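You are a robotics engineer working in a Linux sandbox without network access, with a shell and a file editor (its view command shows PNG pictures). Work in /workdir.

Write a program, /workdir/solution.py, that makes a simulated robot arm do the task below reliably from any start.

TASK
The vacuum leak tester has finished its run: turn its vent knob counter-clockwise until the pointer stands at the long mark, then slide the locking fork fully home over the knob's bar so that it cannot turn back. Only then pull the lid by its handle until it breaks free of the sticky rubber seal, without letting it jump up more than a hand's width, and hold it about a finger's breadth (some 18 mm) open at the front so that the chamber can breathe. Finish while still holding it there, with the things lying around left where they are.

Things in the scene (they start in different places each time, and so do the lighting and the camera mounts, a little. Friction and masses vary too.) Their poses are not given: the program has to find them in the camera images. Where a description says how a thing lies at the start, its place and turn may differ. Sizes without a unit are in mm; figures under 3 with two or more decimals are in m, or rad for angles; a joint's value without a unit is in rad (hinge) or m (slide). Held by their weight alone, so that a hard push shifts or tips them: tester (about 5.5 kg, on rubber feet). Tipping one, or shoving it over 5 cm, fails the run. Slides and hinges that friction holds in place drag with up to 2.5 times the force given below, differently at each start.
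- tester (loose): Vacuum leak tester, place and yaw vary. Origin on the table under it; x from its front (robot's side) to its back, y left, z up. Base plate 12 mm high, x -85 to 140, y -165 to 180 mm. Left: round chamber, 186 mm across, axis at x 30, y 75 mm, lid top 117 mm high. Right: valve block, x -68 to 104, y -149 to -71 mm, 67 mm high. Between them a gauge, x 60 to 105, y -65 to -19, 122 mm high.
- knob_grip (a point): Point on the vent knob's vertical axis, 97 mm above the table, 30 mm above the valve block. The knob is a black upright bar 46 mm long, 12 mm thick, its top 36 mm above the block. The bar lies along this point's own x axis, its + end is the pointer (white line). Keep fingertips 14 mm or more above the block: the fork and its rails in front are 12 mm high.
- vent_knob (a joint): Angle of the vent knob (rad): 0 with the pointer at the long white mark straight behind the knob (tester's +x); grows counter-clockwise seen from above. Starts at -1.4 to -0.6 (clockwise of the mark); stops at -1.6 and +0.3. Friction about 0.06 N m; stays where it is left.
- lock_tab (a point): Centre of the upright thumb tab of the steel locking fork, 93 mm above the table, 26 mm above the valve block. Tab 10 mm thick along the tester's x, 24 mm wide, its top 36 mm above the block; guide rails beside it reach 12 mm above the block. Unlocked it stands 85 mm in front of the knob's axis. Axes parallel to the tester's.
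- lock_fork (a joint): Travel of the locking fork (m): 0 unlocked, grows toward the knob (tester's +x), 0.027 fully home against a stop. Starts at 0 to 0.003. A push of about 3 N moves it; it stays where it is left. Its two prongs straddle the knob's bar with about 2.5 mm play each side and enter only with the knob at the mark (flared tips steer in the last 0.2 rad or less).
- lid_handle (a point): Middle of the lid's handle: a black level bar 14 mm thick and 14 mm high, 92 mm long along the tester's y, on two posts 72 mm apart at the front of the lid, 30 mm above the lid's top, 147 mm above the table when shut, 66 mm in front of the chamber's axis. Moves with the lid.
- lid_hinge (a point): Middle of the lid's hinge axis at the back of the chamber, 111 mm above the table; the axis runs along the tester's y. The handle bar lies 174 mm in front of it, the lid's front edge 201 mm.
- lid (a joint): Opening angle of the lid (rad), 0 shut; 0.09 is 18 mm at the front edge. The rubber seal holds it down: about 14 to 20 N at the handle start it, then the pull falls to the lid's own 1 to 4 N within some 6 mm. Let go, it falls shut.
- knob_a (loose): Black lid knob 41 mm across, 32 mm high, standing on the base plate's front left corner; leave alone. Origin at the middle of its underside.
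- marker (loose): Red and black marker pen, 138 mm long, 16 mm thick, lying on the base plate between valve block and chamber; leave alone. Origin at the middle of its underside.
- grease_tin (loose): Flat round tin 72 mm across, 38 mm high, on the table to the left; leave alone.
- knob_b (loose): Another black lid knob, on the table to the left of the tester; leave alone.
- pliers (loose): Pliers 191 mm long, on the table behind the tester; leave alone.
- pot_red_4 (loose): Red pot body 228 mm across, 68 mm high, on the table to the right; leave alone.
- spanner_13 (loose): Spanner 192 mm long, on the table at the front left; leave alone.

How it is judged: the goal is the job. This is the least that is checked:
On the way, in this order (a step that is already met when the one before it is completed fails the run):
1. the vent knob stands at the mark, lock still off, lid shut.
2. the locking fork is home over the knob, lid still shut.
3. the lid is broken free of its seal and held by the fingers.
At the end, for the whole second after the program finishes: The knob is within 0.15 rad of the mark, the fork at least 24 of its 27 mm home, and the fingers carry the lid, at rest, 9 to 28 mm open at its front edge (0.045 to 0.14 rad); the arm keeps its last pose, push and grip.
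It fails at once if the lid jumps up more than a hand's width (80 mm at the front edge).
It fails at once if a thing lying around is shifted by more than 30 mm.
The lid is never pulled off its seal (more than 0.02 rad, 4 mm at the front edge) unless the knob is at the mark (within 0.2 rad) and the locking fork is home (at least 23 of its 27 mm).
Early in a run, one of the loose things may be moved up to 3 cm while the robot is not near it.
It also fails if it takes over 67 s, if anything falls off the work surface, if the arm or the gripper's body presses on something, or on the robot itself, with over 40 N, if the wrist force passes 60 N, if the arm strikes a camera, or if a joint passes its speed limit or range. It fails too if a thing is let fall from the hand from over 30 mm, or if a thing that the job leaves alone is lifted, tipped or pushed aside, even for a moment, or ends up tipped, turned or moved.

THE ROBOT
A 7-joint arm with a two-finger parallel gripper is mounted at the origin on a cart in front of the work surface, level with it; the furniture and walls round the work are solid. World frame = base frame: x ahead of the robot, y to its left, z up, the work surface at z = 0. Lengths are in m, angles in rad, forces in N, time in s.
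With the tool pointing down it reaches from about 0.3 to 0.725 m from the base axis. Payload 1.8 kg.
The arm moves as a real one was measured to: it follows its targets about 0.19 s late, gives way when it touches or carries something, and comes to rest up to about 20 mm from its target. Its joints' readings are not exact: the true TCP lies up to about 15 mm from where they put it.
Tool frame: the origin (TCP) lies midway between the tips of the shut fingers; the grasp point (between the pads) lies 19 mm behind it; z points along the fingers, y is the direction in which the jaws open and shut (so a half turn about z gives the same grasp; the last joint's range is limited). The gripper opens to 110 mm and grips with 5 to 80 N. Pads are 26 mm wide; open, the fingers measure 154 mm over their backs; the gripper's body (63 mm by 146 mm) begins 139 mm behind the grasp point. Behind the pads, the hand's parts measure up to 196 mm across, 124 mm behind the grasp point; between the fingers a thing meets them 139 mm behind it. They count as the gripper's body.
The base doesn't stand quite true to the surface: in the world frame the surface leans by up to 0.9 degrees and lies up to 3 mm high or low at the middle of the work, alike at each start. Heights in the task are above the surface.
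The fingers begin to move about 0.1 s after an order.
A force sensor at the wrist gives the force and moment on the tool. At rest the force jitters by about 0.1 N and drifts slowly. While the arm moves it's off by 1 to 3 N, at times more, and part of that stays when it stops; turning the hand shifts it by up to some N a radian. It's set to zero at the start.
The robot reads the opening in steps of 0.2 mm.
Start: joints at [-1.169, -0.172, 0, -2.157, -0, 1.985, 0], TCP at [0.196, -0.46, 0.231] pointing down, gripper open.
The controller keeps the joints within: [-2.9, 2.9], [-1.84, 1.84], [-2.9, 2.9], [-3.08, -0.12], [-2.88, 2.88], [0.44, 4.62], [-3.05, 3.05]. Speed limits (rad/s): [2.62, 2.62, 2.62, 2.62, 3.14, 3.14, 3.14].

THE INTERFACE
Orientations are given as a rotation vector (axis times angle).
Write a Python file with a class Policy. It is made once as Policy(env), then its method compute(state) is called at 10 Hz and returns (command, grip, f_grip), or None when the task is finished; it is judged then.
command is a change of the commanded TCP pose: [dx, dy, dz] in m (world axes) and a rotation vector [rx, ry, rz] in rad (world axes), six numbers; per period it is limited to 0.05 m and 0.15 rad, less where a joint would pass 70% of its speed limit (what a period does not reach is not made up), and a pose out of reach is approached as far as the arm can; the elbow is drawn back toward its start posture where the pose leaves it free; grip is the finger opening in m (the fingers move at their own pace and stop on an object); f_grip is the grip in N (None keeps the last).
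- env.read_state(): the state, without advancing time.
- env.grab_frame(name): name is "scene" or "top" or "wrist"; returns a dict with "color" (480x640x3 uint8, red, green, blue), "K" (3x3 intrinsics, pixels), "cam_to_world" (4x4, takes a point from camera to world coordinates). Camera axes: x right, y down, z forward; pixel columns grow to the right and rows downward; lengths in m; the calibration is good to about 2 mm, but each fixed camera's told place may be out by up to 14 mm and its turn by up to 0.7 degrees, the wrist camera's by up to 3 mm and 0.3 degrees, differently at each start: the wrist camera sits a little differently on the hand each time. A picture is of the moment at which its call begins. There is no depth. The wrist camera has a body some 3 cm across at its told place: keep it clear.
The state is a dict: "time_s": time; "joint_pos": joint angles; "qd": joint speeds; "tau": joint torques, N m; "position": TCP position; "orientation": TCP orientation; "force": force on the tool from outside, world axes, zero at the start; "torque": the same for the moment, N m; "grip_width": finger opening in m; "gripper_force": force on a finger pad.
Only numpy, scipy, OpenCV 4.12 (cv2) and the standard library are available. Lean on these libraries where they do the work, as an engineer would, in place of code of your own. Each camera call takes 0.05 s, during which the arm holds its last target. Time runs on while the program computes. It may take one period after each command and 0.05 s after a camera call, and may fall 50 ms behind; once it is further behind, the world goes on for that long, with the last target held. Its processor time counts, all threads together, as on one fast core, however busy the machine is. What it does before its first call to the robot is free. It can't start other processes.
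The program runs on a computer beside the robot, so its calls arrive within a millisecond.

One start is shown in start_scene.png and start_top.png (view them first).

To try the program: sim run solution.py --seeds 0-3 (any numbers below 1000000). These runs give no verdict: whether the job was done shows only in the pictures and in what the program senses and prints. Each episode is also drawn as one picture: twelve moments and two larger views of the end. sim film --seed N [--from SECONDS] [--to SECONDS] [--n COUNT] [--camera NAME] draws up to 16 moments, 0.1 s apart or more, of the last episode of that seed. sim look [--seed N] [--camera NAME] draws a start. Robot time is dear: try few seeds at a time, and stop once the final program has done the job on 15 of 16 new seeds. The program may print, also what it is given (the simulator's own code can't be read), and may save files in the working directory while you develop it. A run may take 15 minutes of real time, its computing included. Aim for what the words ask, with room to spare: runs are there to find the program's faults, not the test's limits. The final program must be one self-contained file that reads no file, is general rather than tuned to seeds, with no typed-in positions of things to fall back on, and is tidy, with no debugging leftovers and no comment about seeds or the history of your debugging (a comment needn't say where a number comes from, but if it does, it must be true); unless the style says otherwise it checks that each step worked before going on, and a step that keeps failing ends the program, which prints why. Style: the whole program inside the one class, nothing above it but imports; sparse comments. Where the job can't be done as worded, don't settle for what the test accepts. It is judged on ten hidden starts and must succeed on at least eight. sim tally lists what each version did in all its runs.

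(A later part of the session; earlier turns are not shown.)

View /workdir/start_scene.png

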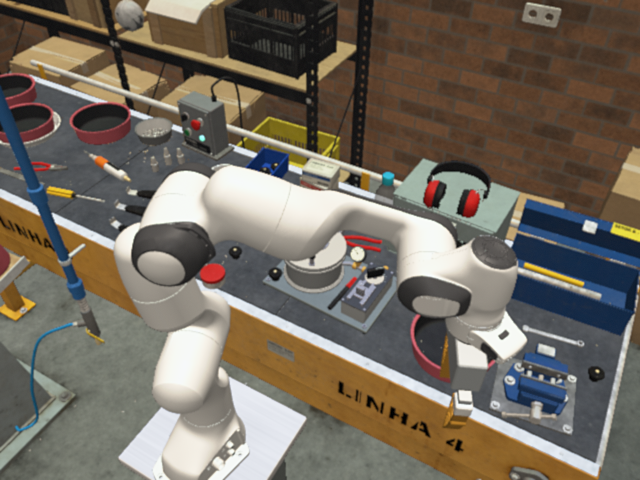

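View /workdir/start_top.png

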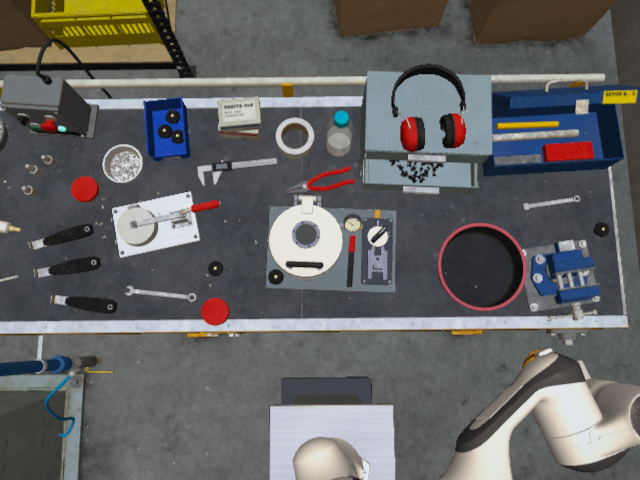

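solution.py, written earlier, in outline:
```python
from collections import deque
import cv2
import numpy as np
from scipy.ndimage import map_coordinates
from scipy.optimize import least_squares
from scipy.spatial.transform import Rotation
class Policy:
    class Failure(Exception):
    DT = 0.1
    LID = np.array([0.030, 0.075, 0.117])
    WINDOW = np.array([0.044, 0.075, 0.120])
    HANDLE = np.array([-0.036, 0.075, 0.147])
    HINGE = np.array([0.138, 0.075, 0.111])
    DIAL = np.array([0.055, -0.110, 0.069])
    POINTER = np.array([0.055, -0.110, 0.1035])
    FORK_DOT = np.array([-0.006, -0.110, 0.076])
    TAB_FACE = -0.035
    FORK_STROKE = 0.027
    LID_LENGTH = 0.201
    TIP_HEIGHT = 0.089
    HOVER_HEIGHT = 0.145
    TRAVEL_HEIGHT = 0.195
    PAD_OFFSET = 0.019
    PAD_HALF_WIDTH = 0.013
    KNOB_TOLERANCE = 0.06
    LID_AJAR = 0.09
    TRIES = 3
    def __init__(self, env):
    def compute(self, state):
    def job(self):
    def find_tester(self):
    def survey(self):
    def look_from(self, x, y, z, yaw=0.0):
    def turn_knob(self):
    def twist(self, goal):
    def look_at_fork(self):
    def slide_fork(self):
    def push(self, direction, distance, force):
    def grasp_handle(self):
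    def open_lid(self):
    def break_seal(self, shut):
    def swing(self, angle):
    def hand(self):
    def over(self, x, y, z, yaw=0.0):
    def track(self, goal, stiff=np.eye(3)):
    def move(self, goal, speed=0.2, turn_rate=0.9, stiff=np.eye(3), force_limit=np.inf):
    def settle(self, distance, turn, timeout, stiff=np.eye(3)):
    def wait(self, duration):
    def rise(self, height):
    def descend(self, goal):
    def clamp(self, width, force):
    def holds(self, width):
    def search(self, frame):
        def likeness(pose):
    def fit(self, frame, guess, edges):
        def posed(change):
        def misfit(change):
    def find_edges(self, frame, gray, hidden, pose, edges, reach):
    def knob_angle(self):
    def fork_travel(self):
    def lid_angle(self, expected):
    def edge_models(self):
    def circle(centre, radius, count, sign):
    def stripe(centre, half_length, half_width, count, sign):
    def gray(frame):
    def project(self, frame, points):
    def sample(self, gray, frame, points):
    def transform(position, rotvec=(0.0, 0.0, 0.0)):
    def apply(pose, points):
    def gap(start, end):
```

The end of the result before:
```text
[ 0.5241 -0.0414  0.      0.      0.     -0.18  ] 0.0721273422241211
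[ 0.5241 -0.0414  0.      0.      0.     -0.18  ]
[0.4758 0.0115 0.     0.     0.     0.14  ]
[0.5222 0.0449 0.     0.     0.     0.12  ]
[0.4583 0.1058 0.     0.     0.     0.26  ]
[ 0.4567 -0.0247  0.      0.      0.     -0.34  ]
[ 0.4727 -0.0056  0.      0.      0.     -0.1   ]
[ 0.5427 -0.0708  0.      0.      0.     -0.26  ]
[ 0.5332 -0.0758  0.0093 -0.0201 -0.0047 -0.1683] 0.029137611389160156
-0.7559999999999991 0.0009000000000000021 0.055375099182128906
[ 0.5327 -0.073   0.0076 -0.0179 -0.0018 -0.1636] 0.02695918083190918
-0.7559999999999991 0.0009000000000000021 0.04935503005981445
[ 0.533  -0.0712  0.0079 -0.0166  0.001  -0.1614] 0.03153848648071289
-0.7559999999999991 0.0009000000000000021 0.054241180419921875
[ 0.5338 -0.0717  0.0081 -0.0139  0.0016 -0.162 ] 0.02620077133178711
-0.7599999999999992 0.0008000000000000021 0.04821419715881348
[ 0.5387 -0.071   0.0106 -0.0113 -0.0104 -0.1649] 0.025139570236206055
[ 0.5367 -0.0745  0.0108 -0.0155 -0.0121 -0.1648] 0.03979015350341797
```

```bash
cd /workdir; cat solution.py wrap.txt > dev.py; sim run dev.py --seeds 1
```

```text
seed 1: ran (38.8 s, 0.05 s of it while the program computed)
  peaks (forces smoothed over 0.04 s; joint_speed as a share of its limit): {'wrist_N': 11.02, 'joint_speed': 0.24}
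  printed:
      fit 2.5 [-0.0072 -0.0049  0.0086 -0.0214 -0.0004  0.0921] 0.033
    find_tester 0.0-2.5 None tcp [-33.1   7.1 277.2] F [ 1.4  2.8 -0.3] w 110.0
      knob -0.76
      fit 4.8 [ 0.0019  0.0039 -0.0023  0.0007  0.0008  0.0041] 0.026
      knob -0.748
    descend 5.4-7.5 True tcp [  54.9 -111.2   89. ] F [0.5 0.7 0.3] w 34.0
    clamp 7.5-8.3 True tcp [  56.  -110.4   88.6] F [-0.6  1.7  3.7] w 9.9
    twist 8.3-10.5 None tcp [  56.2 -110.    88.6] F [1.1 4.7 1.7] w 9.9
      fit 13.1 [-0.0013  0.0012  0.0009  0.0094 -0.0012  0.0014] 0.031
      knob 0.004
    turn_knob 2.5-13.1 None tcp [ -56.8 -108.3  145. ] F [1.3 3.1 0.1] w 70.0
      fork 0.0009
    descend 13.1-15.4 True tcp [ -56.3 -109.9   89.5] F [1.4 2.8 0.1] w 0.5
    push 15.4-19.8 None tcp [ -20.9 -109.1   93.9] F [1.  2.4 0.2] w 0.5
      fit 21.4 [-0.0003 -0.0001 -0.0001  0.0001  0.0017  0.0006] 0.024
      fork 0.0251
      knob 0.0
    descend 21.4-25.1 True tcp [ -30.4 -109.9   89.1] F [1.4 2.9 0.1] w 0.5
    push 25.1-28.1 None tcp [ -19.8 -110.3   89. ] F [1.6 3.2 0.3] w 0.5
      fit 29.8 [ 0.0002  0.0001  0.0002  0.0017 -0.0017 -0.0003] 0.024
      fork 0.025
      knob 0.0
    descend 29.8-32.9 True tcp [ -30.7 -110.6   89.1] F [1.2 2.8 0.3] w 0.5
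    push 32.9-35.9 None tcp [ -19.1 -110.5   88.8] F [1.2 3.3 0. ] w 0.5
      fit 37.5 [-0.0002 -0.0001 -0.0002 -0.0011  0.0027  0.0003] 0.02
      fork 0.025
      knob -0.008
    Giving up: the fork stops at 25 mm
    d/r002_53279.pkl
seed 1 drawn, picture: /workdir/pics/film_3_1.png
1 run
```

```bash
cd /workdir; cat > show.py <<'E'
import pickle,sys,cv2,numpy as np
from solution import Policy
np.set_printoptions(precision=1,suppress=True,linewidth=170)
P=Policy(None);log,fits=pickle.load(open(sys.argv[1],'rb'));a,b=map(float,sys.argv[2:4])
cmd=log[0][0]['position'].copy()
for st,r,g,T in log:
    Ti=np.linalg.inv(T)
    if a<=st['time_s']<=b: print(f"{st['time_s']:.2f}",P.apply(Ti,st['position'])*1e3,'goal',P.apply(Ti,g[:3,3])*1e3,'cmd',P.apply(Ti,cmd)*1e3,'rot',P.gap(P.transform(st['position'],st['orientation']),g)[3:]*1e3,'F',Ti[:3,:3]@st['force'],round(st['grip_width']*1e3,1))
    if r is not None: cmd+=r[0][:3]
ims=[]
for st,f,g,e,p in fits:
    im=f['color'][...,::-1].copy()
    for u in P.project(f,P.apply(g if p is None else p,e[:,:3])): cv2.circle(im,tuple(int(x) for x in u.round()),1,(0,0,255) if p is None else (0,255,0),-1)
    cv2.putText(im,f"{st['time_s']:.1f}",(5,25),0,.8,(255,255,0),2);ims.append(im)
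ims=ims[-9:]
while len(ims)%3: ims.append(ims[0]*0)
cv2.imwrite('m.png',np.vstack([np.hstack(ims[i:i+3]) for i in range(0,len(ims),3)]))
E
python3 show.py d/r002* 13 28.5
python3 -c "
import pickle,cv2,numpy as np
from solution import Policy
P=Policy(None);log,fits=pickle.load(open('d/r002_53279.pkl','rb'));o=[]
for i in (2,5):
  for z in (.076,.103):
    st,f,g,e,p=fits[i];Y,X=np.meshgrid(-.08-np.arange(300)*2e-4,.09-np.arange(800)*2e-4)
    u=P.project(f,P.apply(p,np.stack([X,Y,0*X+z],-1))).astype(np.float32);im=cv2.remap(f['color'][...,::-1].copy(),u[...,0],u[...,1],cv2.INTER_CUBIC)
    for x in range(-60,90,5): cv2.line(im,(0,(90-x)*5),(60,(90-x)*5),(0,255,0));cv2.putText(im,str(x),(0,(90-x)*5),0,.4,(0,255,255))
    o.append(im)
cv2.imwrite('m2.png',np.hstack(o))"
```

View /workdir/m.png

View /workdir/m2.png

```text
13.00 [ -57.8 -108.3  145.8] goal [ -57. -110.  145.] cmd [ -59.6 -106.1  145. ] rot [ 1.3  4.5 -0.6] F [0.9 2.7 0.4] 70.0
13.10 [ -56.8 -108.3  145. ] goal [ -55.7 -109.5  144.4] cmd [ -58.1 -106.1  144.9] rot [ 1.2  5.1 -1. ] F [0.7 3.3 0.1] 70.0
13.25 [ -57.1 -108.9  144.7] goal [ -55.7 -109.5  142.4] cmd [ -57.9 -106.4  144.2] rot [ 1.3  5.1 -1. ] F [1.  3.3 0.2] 70.0
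13.35 [ -57.1 -109.1  144.7] goal [ -55.8 -109.6  139.3] cmd [ -57.5 -106.5  142.3] rot [ 1.8  5.  -0.9] F [1.  3.3 0.2] 44.0
13.45 [ -57.2 -109.2  144.6] goal [ -55.8 -109.6  135.3] cmd [ -57.2 -106.7  139.3] rot [ 2.4  5.  -0.7] F [1.  2.9 0.3] 8.7
13.55 [ -57.2 -109.3  143.9] goal [ -55.8 -109.6  130.6] cmd [ -56.9 -106.8  135.3] rot [ 3.3  5.7 -0.4] F [0.9 3.3 0.6] 1.1
13.65 [ -57.4 -109.3  142. ] goal [ -55.9 -109.7  125.4] cmd [ -56.5 -106.9  130.5] rot [ 4.   6.3 -0.2] F [1.2 3.2 0.2] 0.5
13.75 [ -57.4 -109.3  138.6] goal [ -55.9 -109.7  119.9] cmd [ -56.2 -107.   125. ] rot [ 4.4  6.2 -0.1] F [1.4 3.  0.6] 0.5
13.85 [ -57.2 -109.3  133.7] goal [ -55.9 -109.8  114.3] cmd [ -55.8 -107.1  119.2] rot [ 4.2  5.4 -0.1] F [ 1.1  3.5 -0.5] 0.5
13.95 [ -57.  -109.3  128. ] goal [ -56.  -109.8  108.8] cmd [ -55.5 -107.3  113.4] rot [ 3.7  3.9 -0. ] F [0.4 3.4 0.1] 0.5
14.05 [ -56.6 -109.3  121.8] goal [ -56.  -109.9  103.6] cmd [ -55.2 -107.4  107.9] rot [ 3.   2.1 -0. ] F [1.1 2.6 0.6] 0.5
14.15 [ -56.3 -109.4  115.6] goal [ -56.  -109.9   98.8] cmd [ -55.1 -107.5  102.9] rot [ 2.2  0.5 -0. ] F [1.6 3.2 0.3] 0.5
14.25 [ -56.  -109.5  109.9] goal [ -56.1 -110.    94.8] cmd [ -55.  -107.7   98.5] rot [ 1.4 -0.9 -0. ] F [0.9 2.6 1. ] 0.5
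14.35 [ -55.7 -109.5  104.8] goal [ -56.1 -110.    91.7] cmd [ -55.  -107.8   94.9] rot [ 0.8 -1.8 -0.1] F [0.8 2.9 0.3] 0.5
14.45 [ -55.5 -109.6  100.4] goal [ -56.1 -110.    89.7] cmd [ -55.1 -107.9   92.2] rot [ 0.2 -2.3 -0.1] F [ 0.2  3.6 -0.3] 0.5
14.55 [ -55.5 -109.7   96.8] goal [ -56.1 -110.    89. ] cmd [ -55.3 -108.    90.3] rot [-0.3 -2.5 -0.2] F [ 0.7  3.4 -0.2] 0.5
14.65 [ -55.5 -109.7   94.1] goal [ -56.1 -110.    89. ] cmd [ -55.4 -108.1   89.6] rot [-0.7 -2.5 -0.2] F [1.  2.9 0.1] 0.5
14.75 [ -55.6 -109.8   92.4] goal [ -56.1 -110.    89. ] cmd [ -55.5 -108.1   89.4] rot [-0.8 -2.4 -0.2] F [ 1.2  3.  -0.2] 0.5
14.85 [ -55.7 -109.8   91.7] goal [ -56.1 -110.    89. ] cmd [ -55.7 -108.2   89. ] rot [-0.7 -2.1 -0.1] F [0.8 3.2 0.2] 0.5
14.95 [ -55.7 -109.8   91.4] goal [ -56.1 -110.    89. ] cmd [ -55.7 -108.2   88.4] rot [-0.5 -1.4 -0. ] F [0.8 3.  0. ] 0.5
15.05 [ -55.6 -109.9   91.2] goal [ -56.1 -110.    89. ] cmd [ -55.8 -108.3   87.8] rot [-0.2 -0.6 -0. ] F [0.8 3.3 0.1] 0.5
15.15 [ -55.6 -109.9   90.8] goal [ -56.1 -110.    89. ] cmd [ -56.  -108.3   87.3] rot [-0.   0.1 -0. ] F [0.9 2.8 0. ] 0.5
15.25 [ -55.8 -109.9   90.3] goal [ -56.1 -110.    89. ] cmd [ -56.1 -108.3   86.8] rot [ 0.1  0.4 -0. ] F [ 0.8  3.2 -0.1] 0.5
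15.35 [ -56.1 -109.9   89.8] goal [ -56.1 -110.    89. ] cmd [ -56.2 -108.4   86.5] rot [ 0.1  0.6 -0. ] F [1.1 3.  0.2] 0.5
15.45 [ -56.3 -109.9   89.5] goal [ -54.1 -110.    89. ] cmd [ -56.2 -108.4   86.3] rot [ 0.1  0.6 -0. ] F [0.9 2.9 0.1] 0.5
15.55 [ -56.4 -109.9   89.2] goal [ -52.1 -110.    89. ] cmd [ -54.2 -108.4   86.2] rot [ 0.1  0.6 -0. ] F [0.8 3.  0. ] 0.5
15.65 [ -56.2 -109.9   89. ] goal [ -50.1 -110.    89. ] cmd [ -52.2 -108.4   86.1] rot [ 0.2  1.  -0. ] F [ 0.8  3.  -0. ] 0.5
15.75 [ -55.8 -110.    88.6] goal [ -48.1 -110.    89. ] cmd [ -50.2 -108.5   86.1] rot [ 0.5  1.7 -0.1] F [ 0.7  3.3 -0.2] 0.5
15.85 [ -55.5 -110.    88. ] goal [ -46.1 -110.    89. ] cmd [ -48.2 -108.5   86.2] rot [ 0.6  2.2 -0.1] F [0.8 3.1 0.2] 0.5
15.95 [ -55.1 -110.1   87.3] goal [ -44.1 -110.    89. ] cmd [ -46.2 -108.5   86.5] rot [ 0.6  2.1 -0.1] F [0.7 3.  0.1] 0.5
16.05 [ -54.  -110.3   87.2] goal [ -42.1 -110.    89. ] cmd [ -44.2 -108.5   86.9] rot [ 0.6  2.3 -0.1] F [ 0.5  3.  -0.2] 0.5
16.15 [ -51.9 -110.6   87.5] goal [ -40.1 -110.    89. ] cmd [ -42.2 -108.4   87.3] rot [ 1.   3.7 -0.1] F [0.7 3.1 0. ] 0.5
16.25 [ -49.4 -111.1   88. ] goal [ -38.1 -110.    89. ] cmd [ -40.2 -108.2   87.7] rot [ 1.6  5.5 -0.1] F [ 0.6  3.3 -0.3] 0.5
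16.35 [ -46.7 -111.6   88.4] goal [ -36.1 -110.    89. ] cmd [ -38.2 -108.    88. ] rot [ 2.2  7.3 -0.1] F [0.5 2.9 0. ] 0.5
16.45 [ -44.1 -112.    88.6] goal [ -34.1 -110.    89. ] cmd [ -36.2 -107.6   88.1] rot [ 2.7  8.8 -0.3] F [0.8 3.2 0. ] 0.5
16.55 [ -42.9 -112.1   88.2] goal [ -32.1 -110.    89. ] cmd [ -34.2 -107.1   88.2] rot [ 2.3  7.8 -0.6] F [-3.   3.   1.7] 0.5
16.65 [ -42.9 -112.    87.3] goal [ -30.1 -110.    89. ] cmd [ -32.2 -106.5   88.4] rot [ 1.7  6.1 -0.7] F [-3.2  2.9  2. ] 0.5
16.75 [ -42.8 -111.9   87. ] goal [ -28.1 -110.    89. ] cmd [ -30.2 -106.1   88.8] rot [ 0.6  3.2 -0.8] F [-4.1  2.5  2.4] 0.5
16.85 [ -42.8 -111.9   87.1] goal [ -26.1 -110.    89. ] cmd [ -28.2 -105.6   89.3] rot [-0.9 -1.1 -0.8] F [-4.4  2.2  1.8] 0.5
16.95 [ -42.8 -111.9   87.1] goal [ -24.1 -110.    89. ] cmd [ -26.2 -105.1   89.8] rot [-2.5 -5.7 -0.7] F [-5.2  1.8  2.2] 0.5
17.05 [ -42.3 -111.9   87.2] goal [ -22.1 -110.    89. ] cmd [ -24.2 -104.7   90.3] rot [-3.7 -8.9 -0.8] F [-5.1  1.7  1.6] 0.5
17.15 [ -40.9 -111.9   87.2] goal [ -20.1 -110.    89. ] cmd [ -22.2 -104.3   90.7] rot [-3.9 -9.4 -1.3] F [-4.9  1.9  1.3] 0.5
17.25 [ -39.2 -111.9   87.2] goal [ -18.1 -110.    89. ] cmd [ -20.2 -104.    91.2] rot [-3.7 -8.7 -1.9] F [-5.2  1.4  0.9] 0.5
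17.35 [ -37.6 -111.9   87.2] goal [ -16.1 -110.    89. ] cmd [ -18.2 -103.7   91.6] rot [-3.4 -8.  -2.5] F [-5.1  1.   0.3] 0.5
17.45 [ -36.1 -111.9   87.2] goal [ -14.1 -110.    89. ] cmd [ -16.2 -103.4   92.1] rot [-3.2 -7.3 -3.1] F [-5.1  1.1  0.9] 0.5
17.55 [ -34.7 -111.9   87.2] goal [ -12.1 -110.    89. ] cmd [ -14.2 -103.1   92.5] rot [-3.  -6.6 -3.6] F [-5.   1.1 -0. ] 0.5
17.65 [ -33.2 -111.9   87.2] goal [ -10.1 -110.    89. ] cmd [ -12.2 -102.9   93. ] rot [-2.8 -5.9 -4.1] F [-5.4  0.5 -0. ] 0.5
17.75 [ -31.6 -111.9   87.2] goal [  -8.1 -110.    89. ] cmd [ -10.2 -102.7   93.4] rot [-2.5 -5.1 -4.6] F [-5.2  0.7  0.1] 0.5
17.85 [ -30.  -111.9   87.2] goal [  -6.1 -110.    89. ] cmd [  -8.2 -102.5   93.9] rot [-2.3 -4.4 -5.2] F [-4.8  0.7 -0.2] 0.5
17.95 [ -28.3 -111.9   87.2] goal [  -4.1 -110.    89. ] cmd [  -6.2 -102.3   94.3] rot [-2.  -3.6 -5.8] F [-5.2  0.5 -0.8] 0.5
18.05 [ -26.5 -111.9   87.3] goal [  -2.1 -110.    89. ] cmd [  -4.2 -102.1   94.7] rot [-1.8 -2.7 -6.4] F [-5.1  0.9 -0.7] 0.5
18.15 [ -24.6 -111.7   87.3] goal [  -0.1 -110.    89. ] cmd [  -2.2 -101.9   95.2] rot [-1.5 -1.7 -6.7] F [-5.1  0.7 -1. ] 0.5
18.25 [ -22.6 -111.4   87.4] goal [   1.9 -110.    89. ] cmd [  -0.2 -101.8   95.6] rot [-1.1 -0.5 -5.9] F [-5.   0.5 -0.7] 0.5
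18.35 [ -20.4 -111.1   87.6] goal [   3.9 -110.    89. ] cmd [   1.8 -101.8   96. ] rot [-0.7  0.8 -4.7] F [-5.   0.8 -1. ] 0.5
18.45 [ -18.3 -110.8   87.7] goal [   5.9 -110.    89. ] cmd [   3.8 -101.8   96.4] rot [-0.4  1.9 -3.3] F [-6.4  0.6 -0.2] 0.5
18.55 [ -18.3 -110.7   87.8] goal [   7.9 -110.    89. ] cmd [   5.8 -101.9   96.7] rot [-1.8 -2.4 -1.5] F [-6.9  0.3 -0.6] 0.5
18.65 [ -18.3 -110.7   87.8] goal [   9.9 -110.    89. ] cmd [   7.8 -102.1   97. ] rot [-3.1 -6.1 -0.1] F [-7.4  0.3 -0.8] 0.5
18.75 [ -18.3 -110.7   87.9] goal [   9.9 -110.    89. ] cmd [   9.8 -102.4   97.3] rot [-4.3 -9.6  0.9] F [-8.   0.  -0.3] 0.5
18.85 [ -18.3 -110.8   87.9] goal [   9.9 -110.    89. ] cmd [   9.8 -102.4   97.3] rot [ -5.4 -12.7   1.5] F [-8.4  0.3 -0.1] 0.5
18.95 [ -18.3 -110.8   87.9] goal [   9.9 -110.    89. ] cmd [   9.8 -102.4   97.3] rot [ -6.1 -14.7   1.7] F [-8.6  0.  -0.2] 0.5
19.05 [ -18.3 -110.8   88. ] goal [   6.1 -110.    89. ] cmd [   9.8 -102.4   97.3] rot [ -6.3 -15.5   1.9] F [-8.7  0.1 -0.1] 0.5
19.15 [ -18.3 -110.8   88. ] goal [  -2.8 -110.    89. ] cmd [   6.1 -102.9   97.6] rot [ -6.4 -15.7   1.9] F [-8.7 -0.2 -0.2] 0.5
19.25 [ -18.3 -110.8   88. ] goal [ -13.5 -110.    89. ] cmd [  -2.9 -103.4   97.8] rot [ -6.4 -15.7   1.9] F [-8.7 -0.2  0.1] 0.5
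19.35 [ -18.6 -110.8   87.8] goal [ -22.5 -110.    89. ] cmd [ -13.6 -104.    98.1] rot [ -6.5 -16.    2. ] F [-6.1  0.5  0.4] 0.5
19.45 [ -19.  -110.5   88.2] goal [ -26.3 -110.    89. ] cmd [ -22.6 -104.4   98.4] rot [ -5.6 -13.3   1.6] F [-1.6  1.8 -1. ] 0.5
19.55 [ -19.1 -110.    89. ] goal [ -26.3 -110.    89. ] cmd [ -26.3 -104.7   98.6] rot [-1.8 -2.4  0.7] F [ 0.2  2.8 -0.9] 0.5
19.65 [ -19.4 -109.5   91.3] goal [ -26.3 -110.    89. ] cmd [ -26.3 -104.7   98.6] rot [ 3.1 11.8 -0.3] F [0.4 2.9 0.1] 0.5
19.75 [ -20.9 -109.1   93.9] goal [ -26.3 -110.    92.7] cmd [ -26.3 -104.7   98.6] rot [ 6.  19.7 -0.8] F [0.6 2.6 0.2] 0.5
19.85 [ -22.4 -108.9   95.9] goal [ -26.3 -110.   101.7] cmd [ -27.2 -105.   101.1] rot [ 7.2 23.  -0.8] F [ 0.5  3.  -0. ] 0.5
19.95 [ -22.8 -108.9   97.3] goal [ -26.3 -110.   112.3] cmd [ -28.2 -105.2  108.3] rot [ 8.  25.1 -0.8] F [ 0.6  3.2 -0.2] 0.5
20.05 [ -21.9 -109.    99.4] goal [ -26.3 -110.   121.3] cmd [ -29.  -105.5  116.9] rot [ 9.3 28.8 -0.8] F [ 0.2  3.2 -0.4] 0.5
20.15 [ -21.1 -109.2  103.2] goal [ -26.3 -110.   125. ] cmd [ -30.1 -105.8  123.7] rot [11.  33.3 -0.8] F [0.4 3.2 0. ] 0.5
20.25 [ -22.5 -109.2  109.1] goal [ -29.5 -110.   127.1] cmd [ -31.5 -105.9  125.9] rot [10.2 30.3 -0.6] F [ 1.   3.7 -0. ] 0.5
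20.35 [ -23.9 -109.1  115.7] goal [ -37.1 -110.   132. ] cmd [ -35.6 -106.2  127.5] rot [ 9.  26.  -0.4] F [1.2 3.1 0.3] 0.5
20.45 [ -25.7 -108.9  120.5] goal [ -46.2 -110.   138. ] cmd [ -43.8 -106.4  132.7] rot [ 7.6 21.1 -0.1] F [ 1.8  3.5 -0.4] 26.4
20.55 [ -29.9 -108.8  123.5] goal [ -53.8 -110.   142.9] cmd [ -53.  -106.7  139.3] rot [ 4.9 12.8  1. ] F [ 1.  3. -0.] 61.4
20.65 [ -35.5 -109.   127.7] goal [ -57. -110.  145.] cmd [ -60.2 -107.   144.9] rot [1.5 2.6 3.3] F [ 0.7  3.1 -0.8] 69.0
20.75 [ -41.  -109.6  133.8] goal [ -57. -110.  145.] cmd [ -62.8 -107.2  147.5] rot [-0.7 -4.1  6.3] F [ 0.8  3.  -0.6] 69.8
20.85 [ -45.5 -110.1  140.1] goal [ -57. -110.  145.] cmd [ -63.  -107.3  147.8] rot [-1.1 -5.2  8.7] F [0.6 2.6 0.2] 70.0
20.95 [ -48.2 -110.1  144.5] goal [ -57. -110.  145.] cmd [ -64.1 -107.3  147.8] rot [-0.2 -2.6  9.8] F [0.7 2.6 0.2] 70.0
21.05 [ -50.  -109.9  146.1] goal [ -57. -110.  145.] cmd [ -65.9 -107.2  147.7] rot [ 0.6 -0.4  9.9] F [1.  3.1 0.4] 70.0
21.15 [ -52.1 -109.5  145.9] goal [ -57. -110.  145.] cmd [ -67.6 -107.3  147.4] rot [ 0.2 -1.5  9.9] F [ 1.   3.1 -0.4] 70.0
21.25 [ -54.4 -109.1  144.8] goal [ -57. -110.  145.] cmd [ -68.9 -107.4  147.2] rot [-0.7 -3.9  9.4] F [ 0.9  2.9 -0.3] 70.0
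21.35 [ -56.5 -108.9  143.9] goal [ -57. -110.  145.] cmd [ -69.5 -107.6  147.3] rot [-1.5 -6.1  7.7] F [ 0.7  3.2 -0.1] 70.0
21.45 [ -58.1 -108.7  143.5] goal [ -56.8 -109.8  144.4] cmd [ -69.7 -107.7  147.5] rot [-1.9 -7.1  5.6] F [1.  3.  0.2] 70.0
21.60 [ -59.3 -109.   143.8] goal [ -56.  -109.8  142.6] cmd [ -69.2 -108.   147.2] rot [-2.  -6.8  2.8] F [ 0.7  2.9 -0. ] 70.0
21.70 [ -59.6 -109.1  144.2] goal [ -54.8 -109.8  139.8] cmd [ -67.8 -108.2  145.7] rot [-1.8 -6.1  1.5] F [1.  3.1 0.4] 44.0
21.80 [ -59.8 -109.1  144.1] goal [ -53.1 -109.9  136.2] cmd [ -66.  -108.4  143.2] rot [-1.9 -6.1  0.3] F [1.1 3.3 0.3] 8.7
21.90 [ -60.3 -109.   143.7] goal [ -51.2 -109.9  132. ] cmd [ -63.7 -108.6  139.7] rot [-2.2 -7.  -0.4] F [0.8 3.  0.3] 1.1
22.00 [ -61.2 -108.8  142.8] goal [ -49.1 -109.9  127.3] cmd [ -60.8 -108.8  135.4] rot [-2.9 -8.6 -0.7] F [ 0.9  3.  -0.1] 0.5
22.10 [ -61.8 -108.7  141.5] goal [ -46.8 -109.9  122.2] cmd [ -57.2 -109.1  130.3] rot [-3.2 -9.4 -0.8] F [0.8 3.5 0.4] 0.5
22.20 [ -60.1 -109.   138.8] goal [ -44.5 -109.9  117. ] cmd [ -53.  -109.4  124.4] rot [-2.2 -6.3 -0.8] F [0.8 3.2 0.7] 0.5
22.30 [ -57.1 -109.4  134.3] goal [ -42.1 -109.9  111.8] cmd [ -48.6 -109.6  118. ] rot [-1.  -2.6 -0.9] F [1.3 3.2 0.7] 0.5
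22.40 [ -53.6 -109.9  128.1] goal [ -39.9 -109.9  106.7] cmd [ -44.6 -109.8  111.6] rot [-0.1  0.5 -1. ] F [0.7 3.5 0.4] 0.5
22.50 [ -50.5 -110.4  120.7] goal [ -37.7 -110.   102. ] cmd [ -40.9 -109.8  105.7] rot [ 0.2  1.9 -1.2] F [0.4 2.6 0.6] 0.5
22.60 [ -47.9 -110.7  113.1] goal [ -35.8 -110.    97.7] cmd [ -37.5 -109.7  100.7] rot [ 0.1  2.  -1.3] F [1.2 3.7 0.6] 0.5
22.70 [ -45.9 -110.9  106. ] goal [ -34.2 -110.    94.2] cmd [ -34.5 -109.5   96.8] rot [-0.3  1.2 -1.4] F [0.8 2.2 0.1] 0.5
22.80 [ -43.9 -111.2  100.5] goal [ -33.  -110.    91.4] cmd [ -31.6 -109.3   94. ] rot [-0.9 -0.1 -1.5] F [ 0.5  3.4 -0.1] 0.5
22.90 [ -41.3 -111.5   96.6] goal [ -32.2 -110.    89.6] cmd [ -29.1 -109.    92.2] rot [-1.2 -1.  -1.7] F [1.3 3.2 0.2] 0.5
23.00 [ -38.5 -111.6   94.1] goal [ -31.9 -110.    89. ] cmd [ -27.2 -108.6   91.3] rot [-1.4 -1.3 -2.5] F [1.  3.3 0.3] 0.5
23.10 [ -35.9 -111.5   92.6] goal [ -31.9 -110.    89. ] cmd [ -26.  -108.1   91.1] rot [-1.4 -1.4 -3.7] F [ 0.5  3.4 -0.6] 0.5
23.20 [ -33.8 -111.3   91.8] goal [ -31.9 -110.    89. ] cmd [ -25.5 -107.8   91.1] rot [-1.4 -1.4 -4.8] F [1.4 3.3 0. ] 0.5
23.30 [ -32.3 -111.    91.6] goal [ -31.9 -110.    89. ] cmd [ -25.2 -107.4   90.8] rot [-1.4 -1.2 -5.8] F [1.  3.3 0.3] 0.5
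23.40 [ -31.5 -110.8   91.5] goal [ -31.9 -110.    89. ] cmd [ -25.1 -107.2   90.2] rot [-1.2 -0.9 -6.5] F [0.9 3.  0.2] 0.5
23.50 [ -31.1 -110.6   91.4] goal [ -31.9 -110.    89. ] cmd [ -25.2 -107.    89.6] rot [-1.1 -0.4 -7. ] F [0.7 3.1 0. ] 0.5
23.60 [ -30.9 -110.5   91.1] goal [ -31.9 -110.    89. ] cmd [ -25.4 -106.8   89. ] rot [-1.  -0.1 -7.3] F [0.8 3.1 0.3] 0.5
23.70 [ -30.7 -110.5   90.8] goal [ -31.9 -110.    89. ] cmd [ -25.7 -106.7   88.5] rot [-1.   0.1 -7.4] F [ 0.8  3.3 -0. ] 0.5
23.80 [ -30.6 -110.5   90.3] goal [ -31.9 -110.    89. ] cmd [ -26.  -106.6   88. ] rot [-1.   0.1 -7.5] F [1.  3.1 0.2] 0.5
23.90 [ -30.5 -110.5   89.8] goal [ -31.9 -110.    89. ] cmd [ -26.3 -106.5   87.7] rot [-1.  -0.  -7.5] F [0.9 3.  0.3] 0.5
24.00 [ -30.5 -110.5   89.5] goal [ -31.9 -110.    89. ] cmd [ -26.6 -106.3   87.5] rot [-1.1 -0.2 -7.4] F [0.9 3.6 0.1] 0.5
24.10 [ -30.5 -110.4   89.2] goal [ -31.9 -110.    89. ] cmd [ -27.  -106.2   87.4] rot [-1.2 -0.3 -6.5] F [0.7 3.  0.1] 0.5
24.20 [ -30.5 -110.4   89.1] goal [ -31.9 -110.    89. ] cmd [ -27.3 -106.1   87.3] rot [-1.2 -0.4 -5. ] F [0.8 3.1 0.4] 0.5
24.30 [ -30.4 -110.3   89.1] goal [ -31.9 -110.    89. ] cmd [ -27.7 -106.    87.3] rot [-1.2 -0.3 -3.4] F [1.1 3.  0.3] 0.5
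24.40 [ -30.4 -110.1   89.1] goal [ -31.9 -110.    89. ] cmd [ -28.1 -106.    87.2] rot [-1.2 -0.3 -1.8] F [0.9 3.1 0. ] 0.5
24.50 [ -30.4 -110.    89.1] goal [ -31.9 -110.    89. ] cmd [ -28.4 -105.9   87.2] rot [-1.2 -0.3 -0.6] F [1.  3.2 0. ] 0.5
24.60 [ -30.4 -109.9   89.1] goal [ -31.9 -110.    89. ] cmd [ -28.8 -105.9   87.2] rot [-1.2 -0.3  0.3] F [0.8 3.1 0.1] 0.5
24.70 [ -30.4 -109.9   89.1] goal [ -31.9 -110.    89. ] cmd [ -29.2 -105.9   87.1] rot [-1.2 -0.3  0.9] F [0.9 3.3 0.1] 0.5
24.80 [ -30.4 -109.9   89.1] goal [ -31.9 -110.    89. ] cmd [ -29.6 -106.    87.1] rot [-1.2 -0.3  1.1] F [0.9 3.2 0. ] 0.5
24.90 [ -30.4 -109.9   89.1] goal [ -31.9 -110.    89. ] cmd [ -30. -106.   87.] rot [-1.2 -0.3  1.2] F [ 0.8  3.2 -0. ] 0.5
25.00 [ -30.4 -109.9   89.1] goal [ -31.9 -110.    89. ] cmd [ -30.3 -106.    87. ] rot [-1.2 -0.3  1.2] F [0.9 3.1 0.2] 0.5
25.10 [ -30.4 -109.9   89.1] goal [ -29.9 -110.    89. ] cmd [ -30.7 -106.    87. ] rot [-1.2 -0.3  1.2] F [1.  3.1 0.2] 0.5
25.20 [ -30.5 -109.9   89. ] goal [ -27.9 -110.    89. ] cmd [ -28.7 -106.1   86.9] rot [-1.2 -0.4  1.2] F [0.9 3.1 0.1] 0.5
25.30 [ -30.3 -109.8   89. ] goal [ -25.9 -110.    89. ] cmd [ -26.7 -106.1   86.9] rot [-1.1 -0.   1.1] F [0.9 3.2 0.2] 0.5
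25.40 [ -29.9 -109.7   89.1] goal [ -23.9 -110.    89. ] cmd [ -24.7 -106.2   86.9] rot [-0.7  1.   0.7] F [0.8 3.1 0.3] 0.5
25.50 [ -29.4 -109.4   89. ] goal [ -21.9 -110.    89. ] cmd [ -22.7 -106.2   86.9] rot [-0.4  2.   0.4] F [ 0.9  3.  -0.1] 0.5
25.60 [ -29.  -109.1   88.6] goal [ -19.9 -110.    89. ] cmd [ -20.7 -106.4   86.9] rot [-0.2  2.7  0.1] F [0.8 3.2 0.2] 0.5
25.70 [ -28.4 -108.8   88.2] goal [ -17.9 -110.    89. ] cmd [ -18.7 -106.6   87. ] rot [-0.2  2.7 -0. ] F [ 1.1  3.  -0.1] 0.5
25.80 [ -26.9 -108.7   88.1] goal [ -15.9 -110.    89. ] cmd [ -16.7 -106.9   87.2] rot [-0.   3.3 -0.1] F [ 0.5  3.2 -0. ] 0.5
25.90 [ -24.6 -108.9   88.3] goal [ -13.9 -110.    89. ] cmd [ -14.7 -107.2   87.4] rot [ 0.4  4.6 -0. ] F [ 1.   3.5 -0. ] 0.5
26.00 [ -22.  -109.3   88.5] goal [ -11.9 -110.    89. ] cmd [ -12.7 -107.5   87.6] rot [0.9 6.2 0. ] F [0.6 3.2 0.4] 0.5
26.10 [ -19.3 -109.6   88.6] goal [  -9.9 -110.    89. ] cmd [ -10.7 -107.7   87.7] rot [1.4 7.8 0.1] F [1.3 3.3 0.1] 0.5
26.20 [ -18.8 -109.7   87.8] goal [  -7.9 -110.    89. ] cmd [  -8.7 -107.8   87.8] rot [0.8 6.1 0.2] F [-2.3  3.2  1.3] 0.5
26.30 [ -18.7 -109.7   87.1] goal [  -5.9 -110.    89. ] cmd [  -6.7 -107.8   88.1] rot [0.3 4.7 0.3] F [-3.6  3.   2.1] 0.5
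26.40 [ -18.6 -109.7   86.9] goal [  -3.9 -110.    89. ] cmd [  -4.7 -107.9   88.6] rot [-0.6  2.   0.5] F [-4.2  3.   2.2] 0.5
26.50 [ -18.6 -109.7   87. ] goal [  -1.9 -110.    89. ] cmd [  -2.7 -108.    89.1] rot [-1.9 -2.   0.8] F [-4.8  3.   1.9] 0.5
26.60 [ -18.6 -109.8   87.1] goal [   0.1 -110.    89. ] cmd [  -0.7 -108.1   89.6] rot [-3.4 -6.5  1.1] F [-5.5  2.9  2. ] 0.5
26.70 [ -18.6 -109.8   87.1] goal [   2.1 -110.    89. ] cmd [   1.3 -108.2   90.1] rot [ -4.8 -10.6   1.3] F [-6.3  2.6  2.3] 0.5
26.80 [ -18.5 -109.8   87.2] goal [   4.1 -110.    89. ] cmd [   3.3 -108.4   90.6] rot [ -5.9 -13.9   1.5] F [-7.1  2.3  2.7] 0.5
26.90 [ -18.5 -109.8   87.3] goal [   6.1 -110.    89. ] cmd [   5.3 -108.6   91. ] rot [ -6.6 -16.2   1.6] F [-7.6  2.6  2.9] 0.5
27.00 [ -18.4 -109.9   87.3] goal [   8.1 -110.    89. ] cmd [   7.3 -109.    91.5] rot [ -7.1 -17.4   1.6] F [-8.1  2.4  2.8] 0.5
27.10 [ -18.4 -109.9   87.3] goal [   8.1 -110.    89. ] cmd [   9.3 -109.4   91.9] rot [ -7.2 -17.7   1.6] F [-8.9  2.5  2.8] 0.5
27.20 [ -18.3 -109.9   87.3] goal [   8.1 -110.    89. ] cmd [   9.3 -109.4   91.9] rot [ -7.2 -17.7   1.6] F [-9.2  2.6  2.8] 0.5
27.30 [ -18.3 -109.9   87.3] goal [   8.1 -110.    89. ] cmd [   9.3 -109.4   91.9] rot [ -7.2 -17.7   1.6] F [-9.2  2.7  2.7] 0.5
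27.40 [ -18.3 -109.9   87.3] goal [   4.5 -110.    89. ] cmd [   9.3 -109.4   91.9] rot [ -7.2 -17.7   1.6] F [-9.1  2.7  2.8] 0.5
27.50 [ -18.3 -109.9   87.3] goal [  -4. -110.   89.] cmd [   5.7 -110.    92.3] rot [ -7.2 -17.7   1.6] F [-9.4  2.6  2.8] 0.5
27.60 [ -18.3 -109.9   87.3] goal [ -14.2 -110.    89. ] cmd [  -2.9 -110.7   92.7] rot [ -7.2 -17.7   1.6] F [-9.2  2.6  2.8] 0.5
27.70 [ -18.6 -109.9   87.2] goal [ -22.8 -110.    89. ] cmd [ -13.  -111.4   93.1] rot [ -7.3 -18.1   1.6] F [-6.6  2.5  3.3] 0.5
27.80 [ -19.  -109.9   87.1] goal [ -26.3 -110.    89. ] cmd [ -21.6 -112.    93.6] rot [ -6.3 -15.2   1.8] F [-3.1  2.9  1.5] 0.5
27.90 [ -19.1 -109.8   87.1] goal [ -26.3 -110.    89. ] cmd [ -25.2 -112.4   94.1] rot [-2.6 -4.2  1.7] F [-0.2  3.4 -0.5] 0.5
28.00 [ -19.1 -110.    87.5] goal [ -26.3 -110.    89. ] cmd [ -25.2 -112.4   94.1] rot [ 2.2 10.2  1.9] F [ 0.8  2.9 -0. ] 0.5
28.10 [ -19.8 -110.3   89. ] goal [ -26.3 -110.    92.7] cmd [ -25.2 -112.4   94.1] rot [ 5.4 19.3  2.6] F [1.1 3.4 0.3] 0.5
28.20 [ -20.6 -110.4   90.7] goal [ -26.3 -110.   101.7] cmd [ -26.4 -112.3   97.8] rot [ 6.7 23.   3. ] F [0.6 3.4 0. ] 0.5
28.30 [ -20.4 -110.5   92.5] goal [ -26.3 -110.   112.3] cmd [ -27.8 -112.2  106.3] rot [ 7.7 25.9  3.1] F [ 0.9  2.9 -0.4] 0.5
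28.40 [ -19.1 -110.8   95.5] goal [ -26.3 -110.   121.3] cmd [ -29.3 -112.1  116.1] rot [ 9.6 31.4  3.1] F [ 0.9  2.8 -0.4] 0.5
28.50 [ -19.6 -110.8  100.4] goal [ -26.3 -110.   125. ] cmd [ -31.1 -111.9  123.9] rot [10.3 33.   3.1] F [1.9 3.4 0.1] 0.5
```

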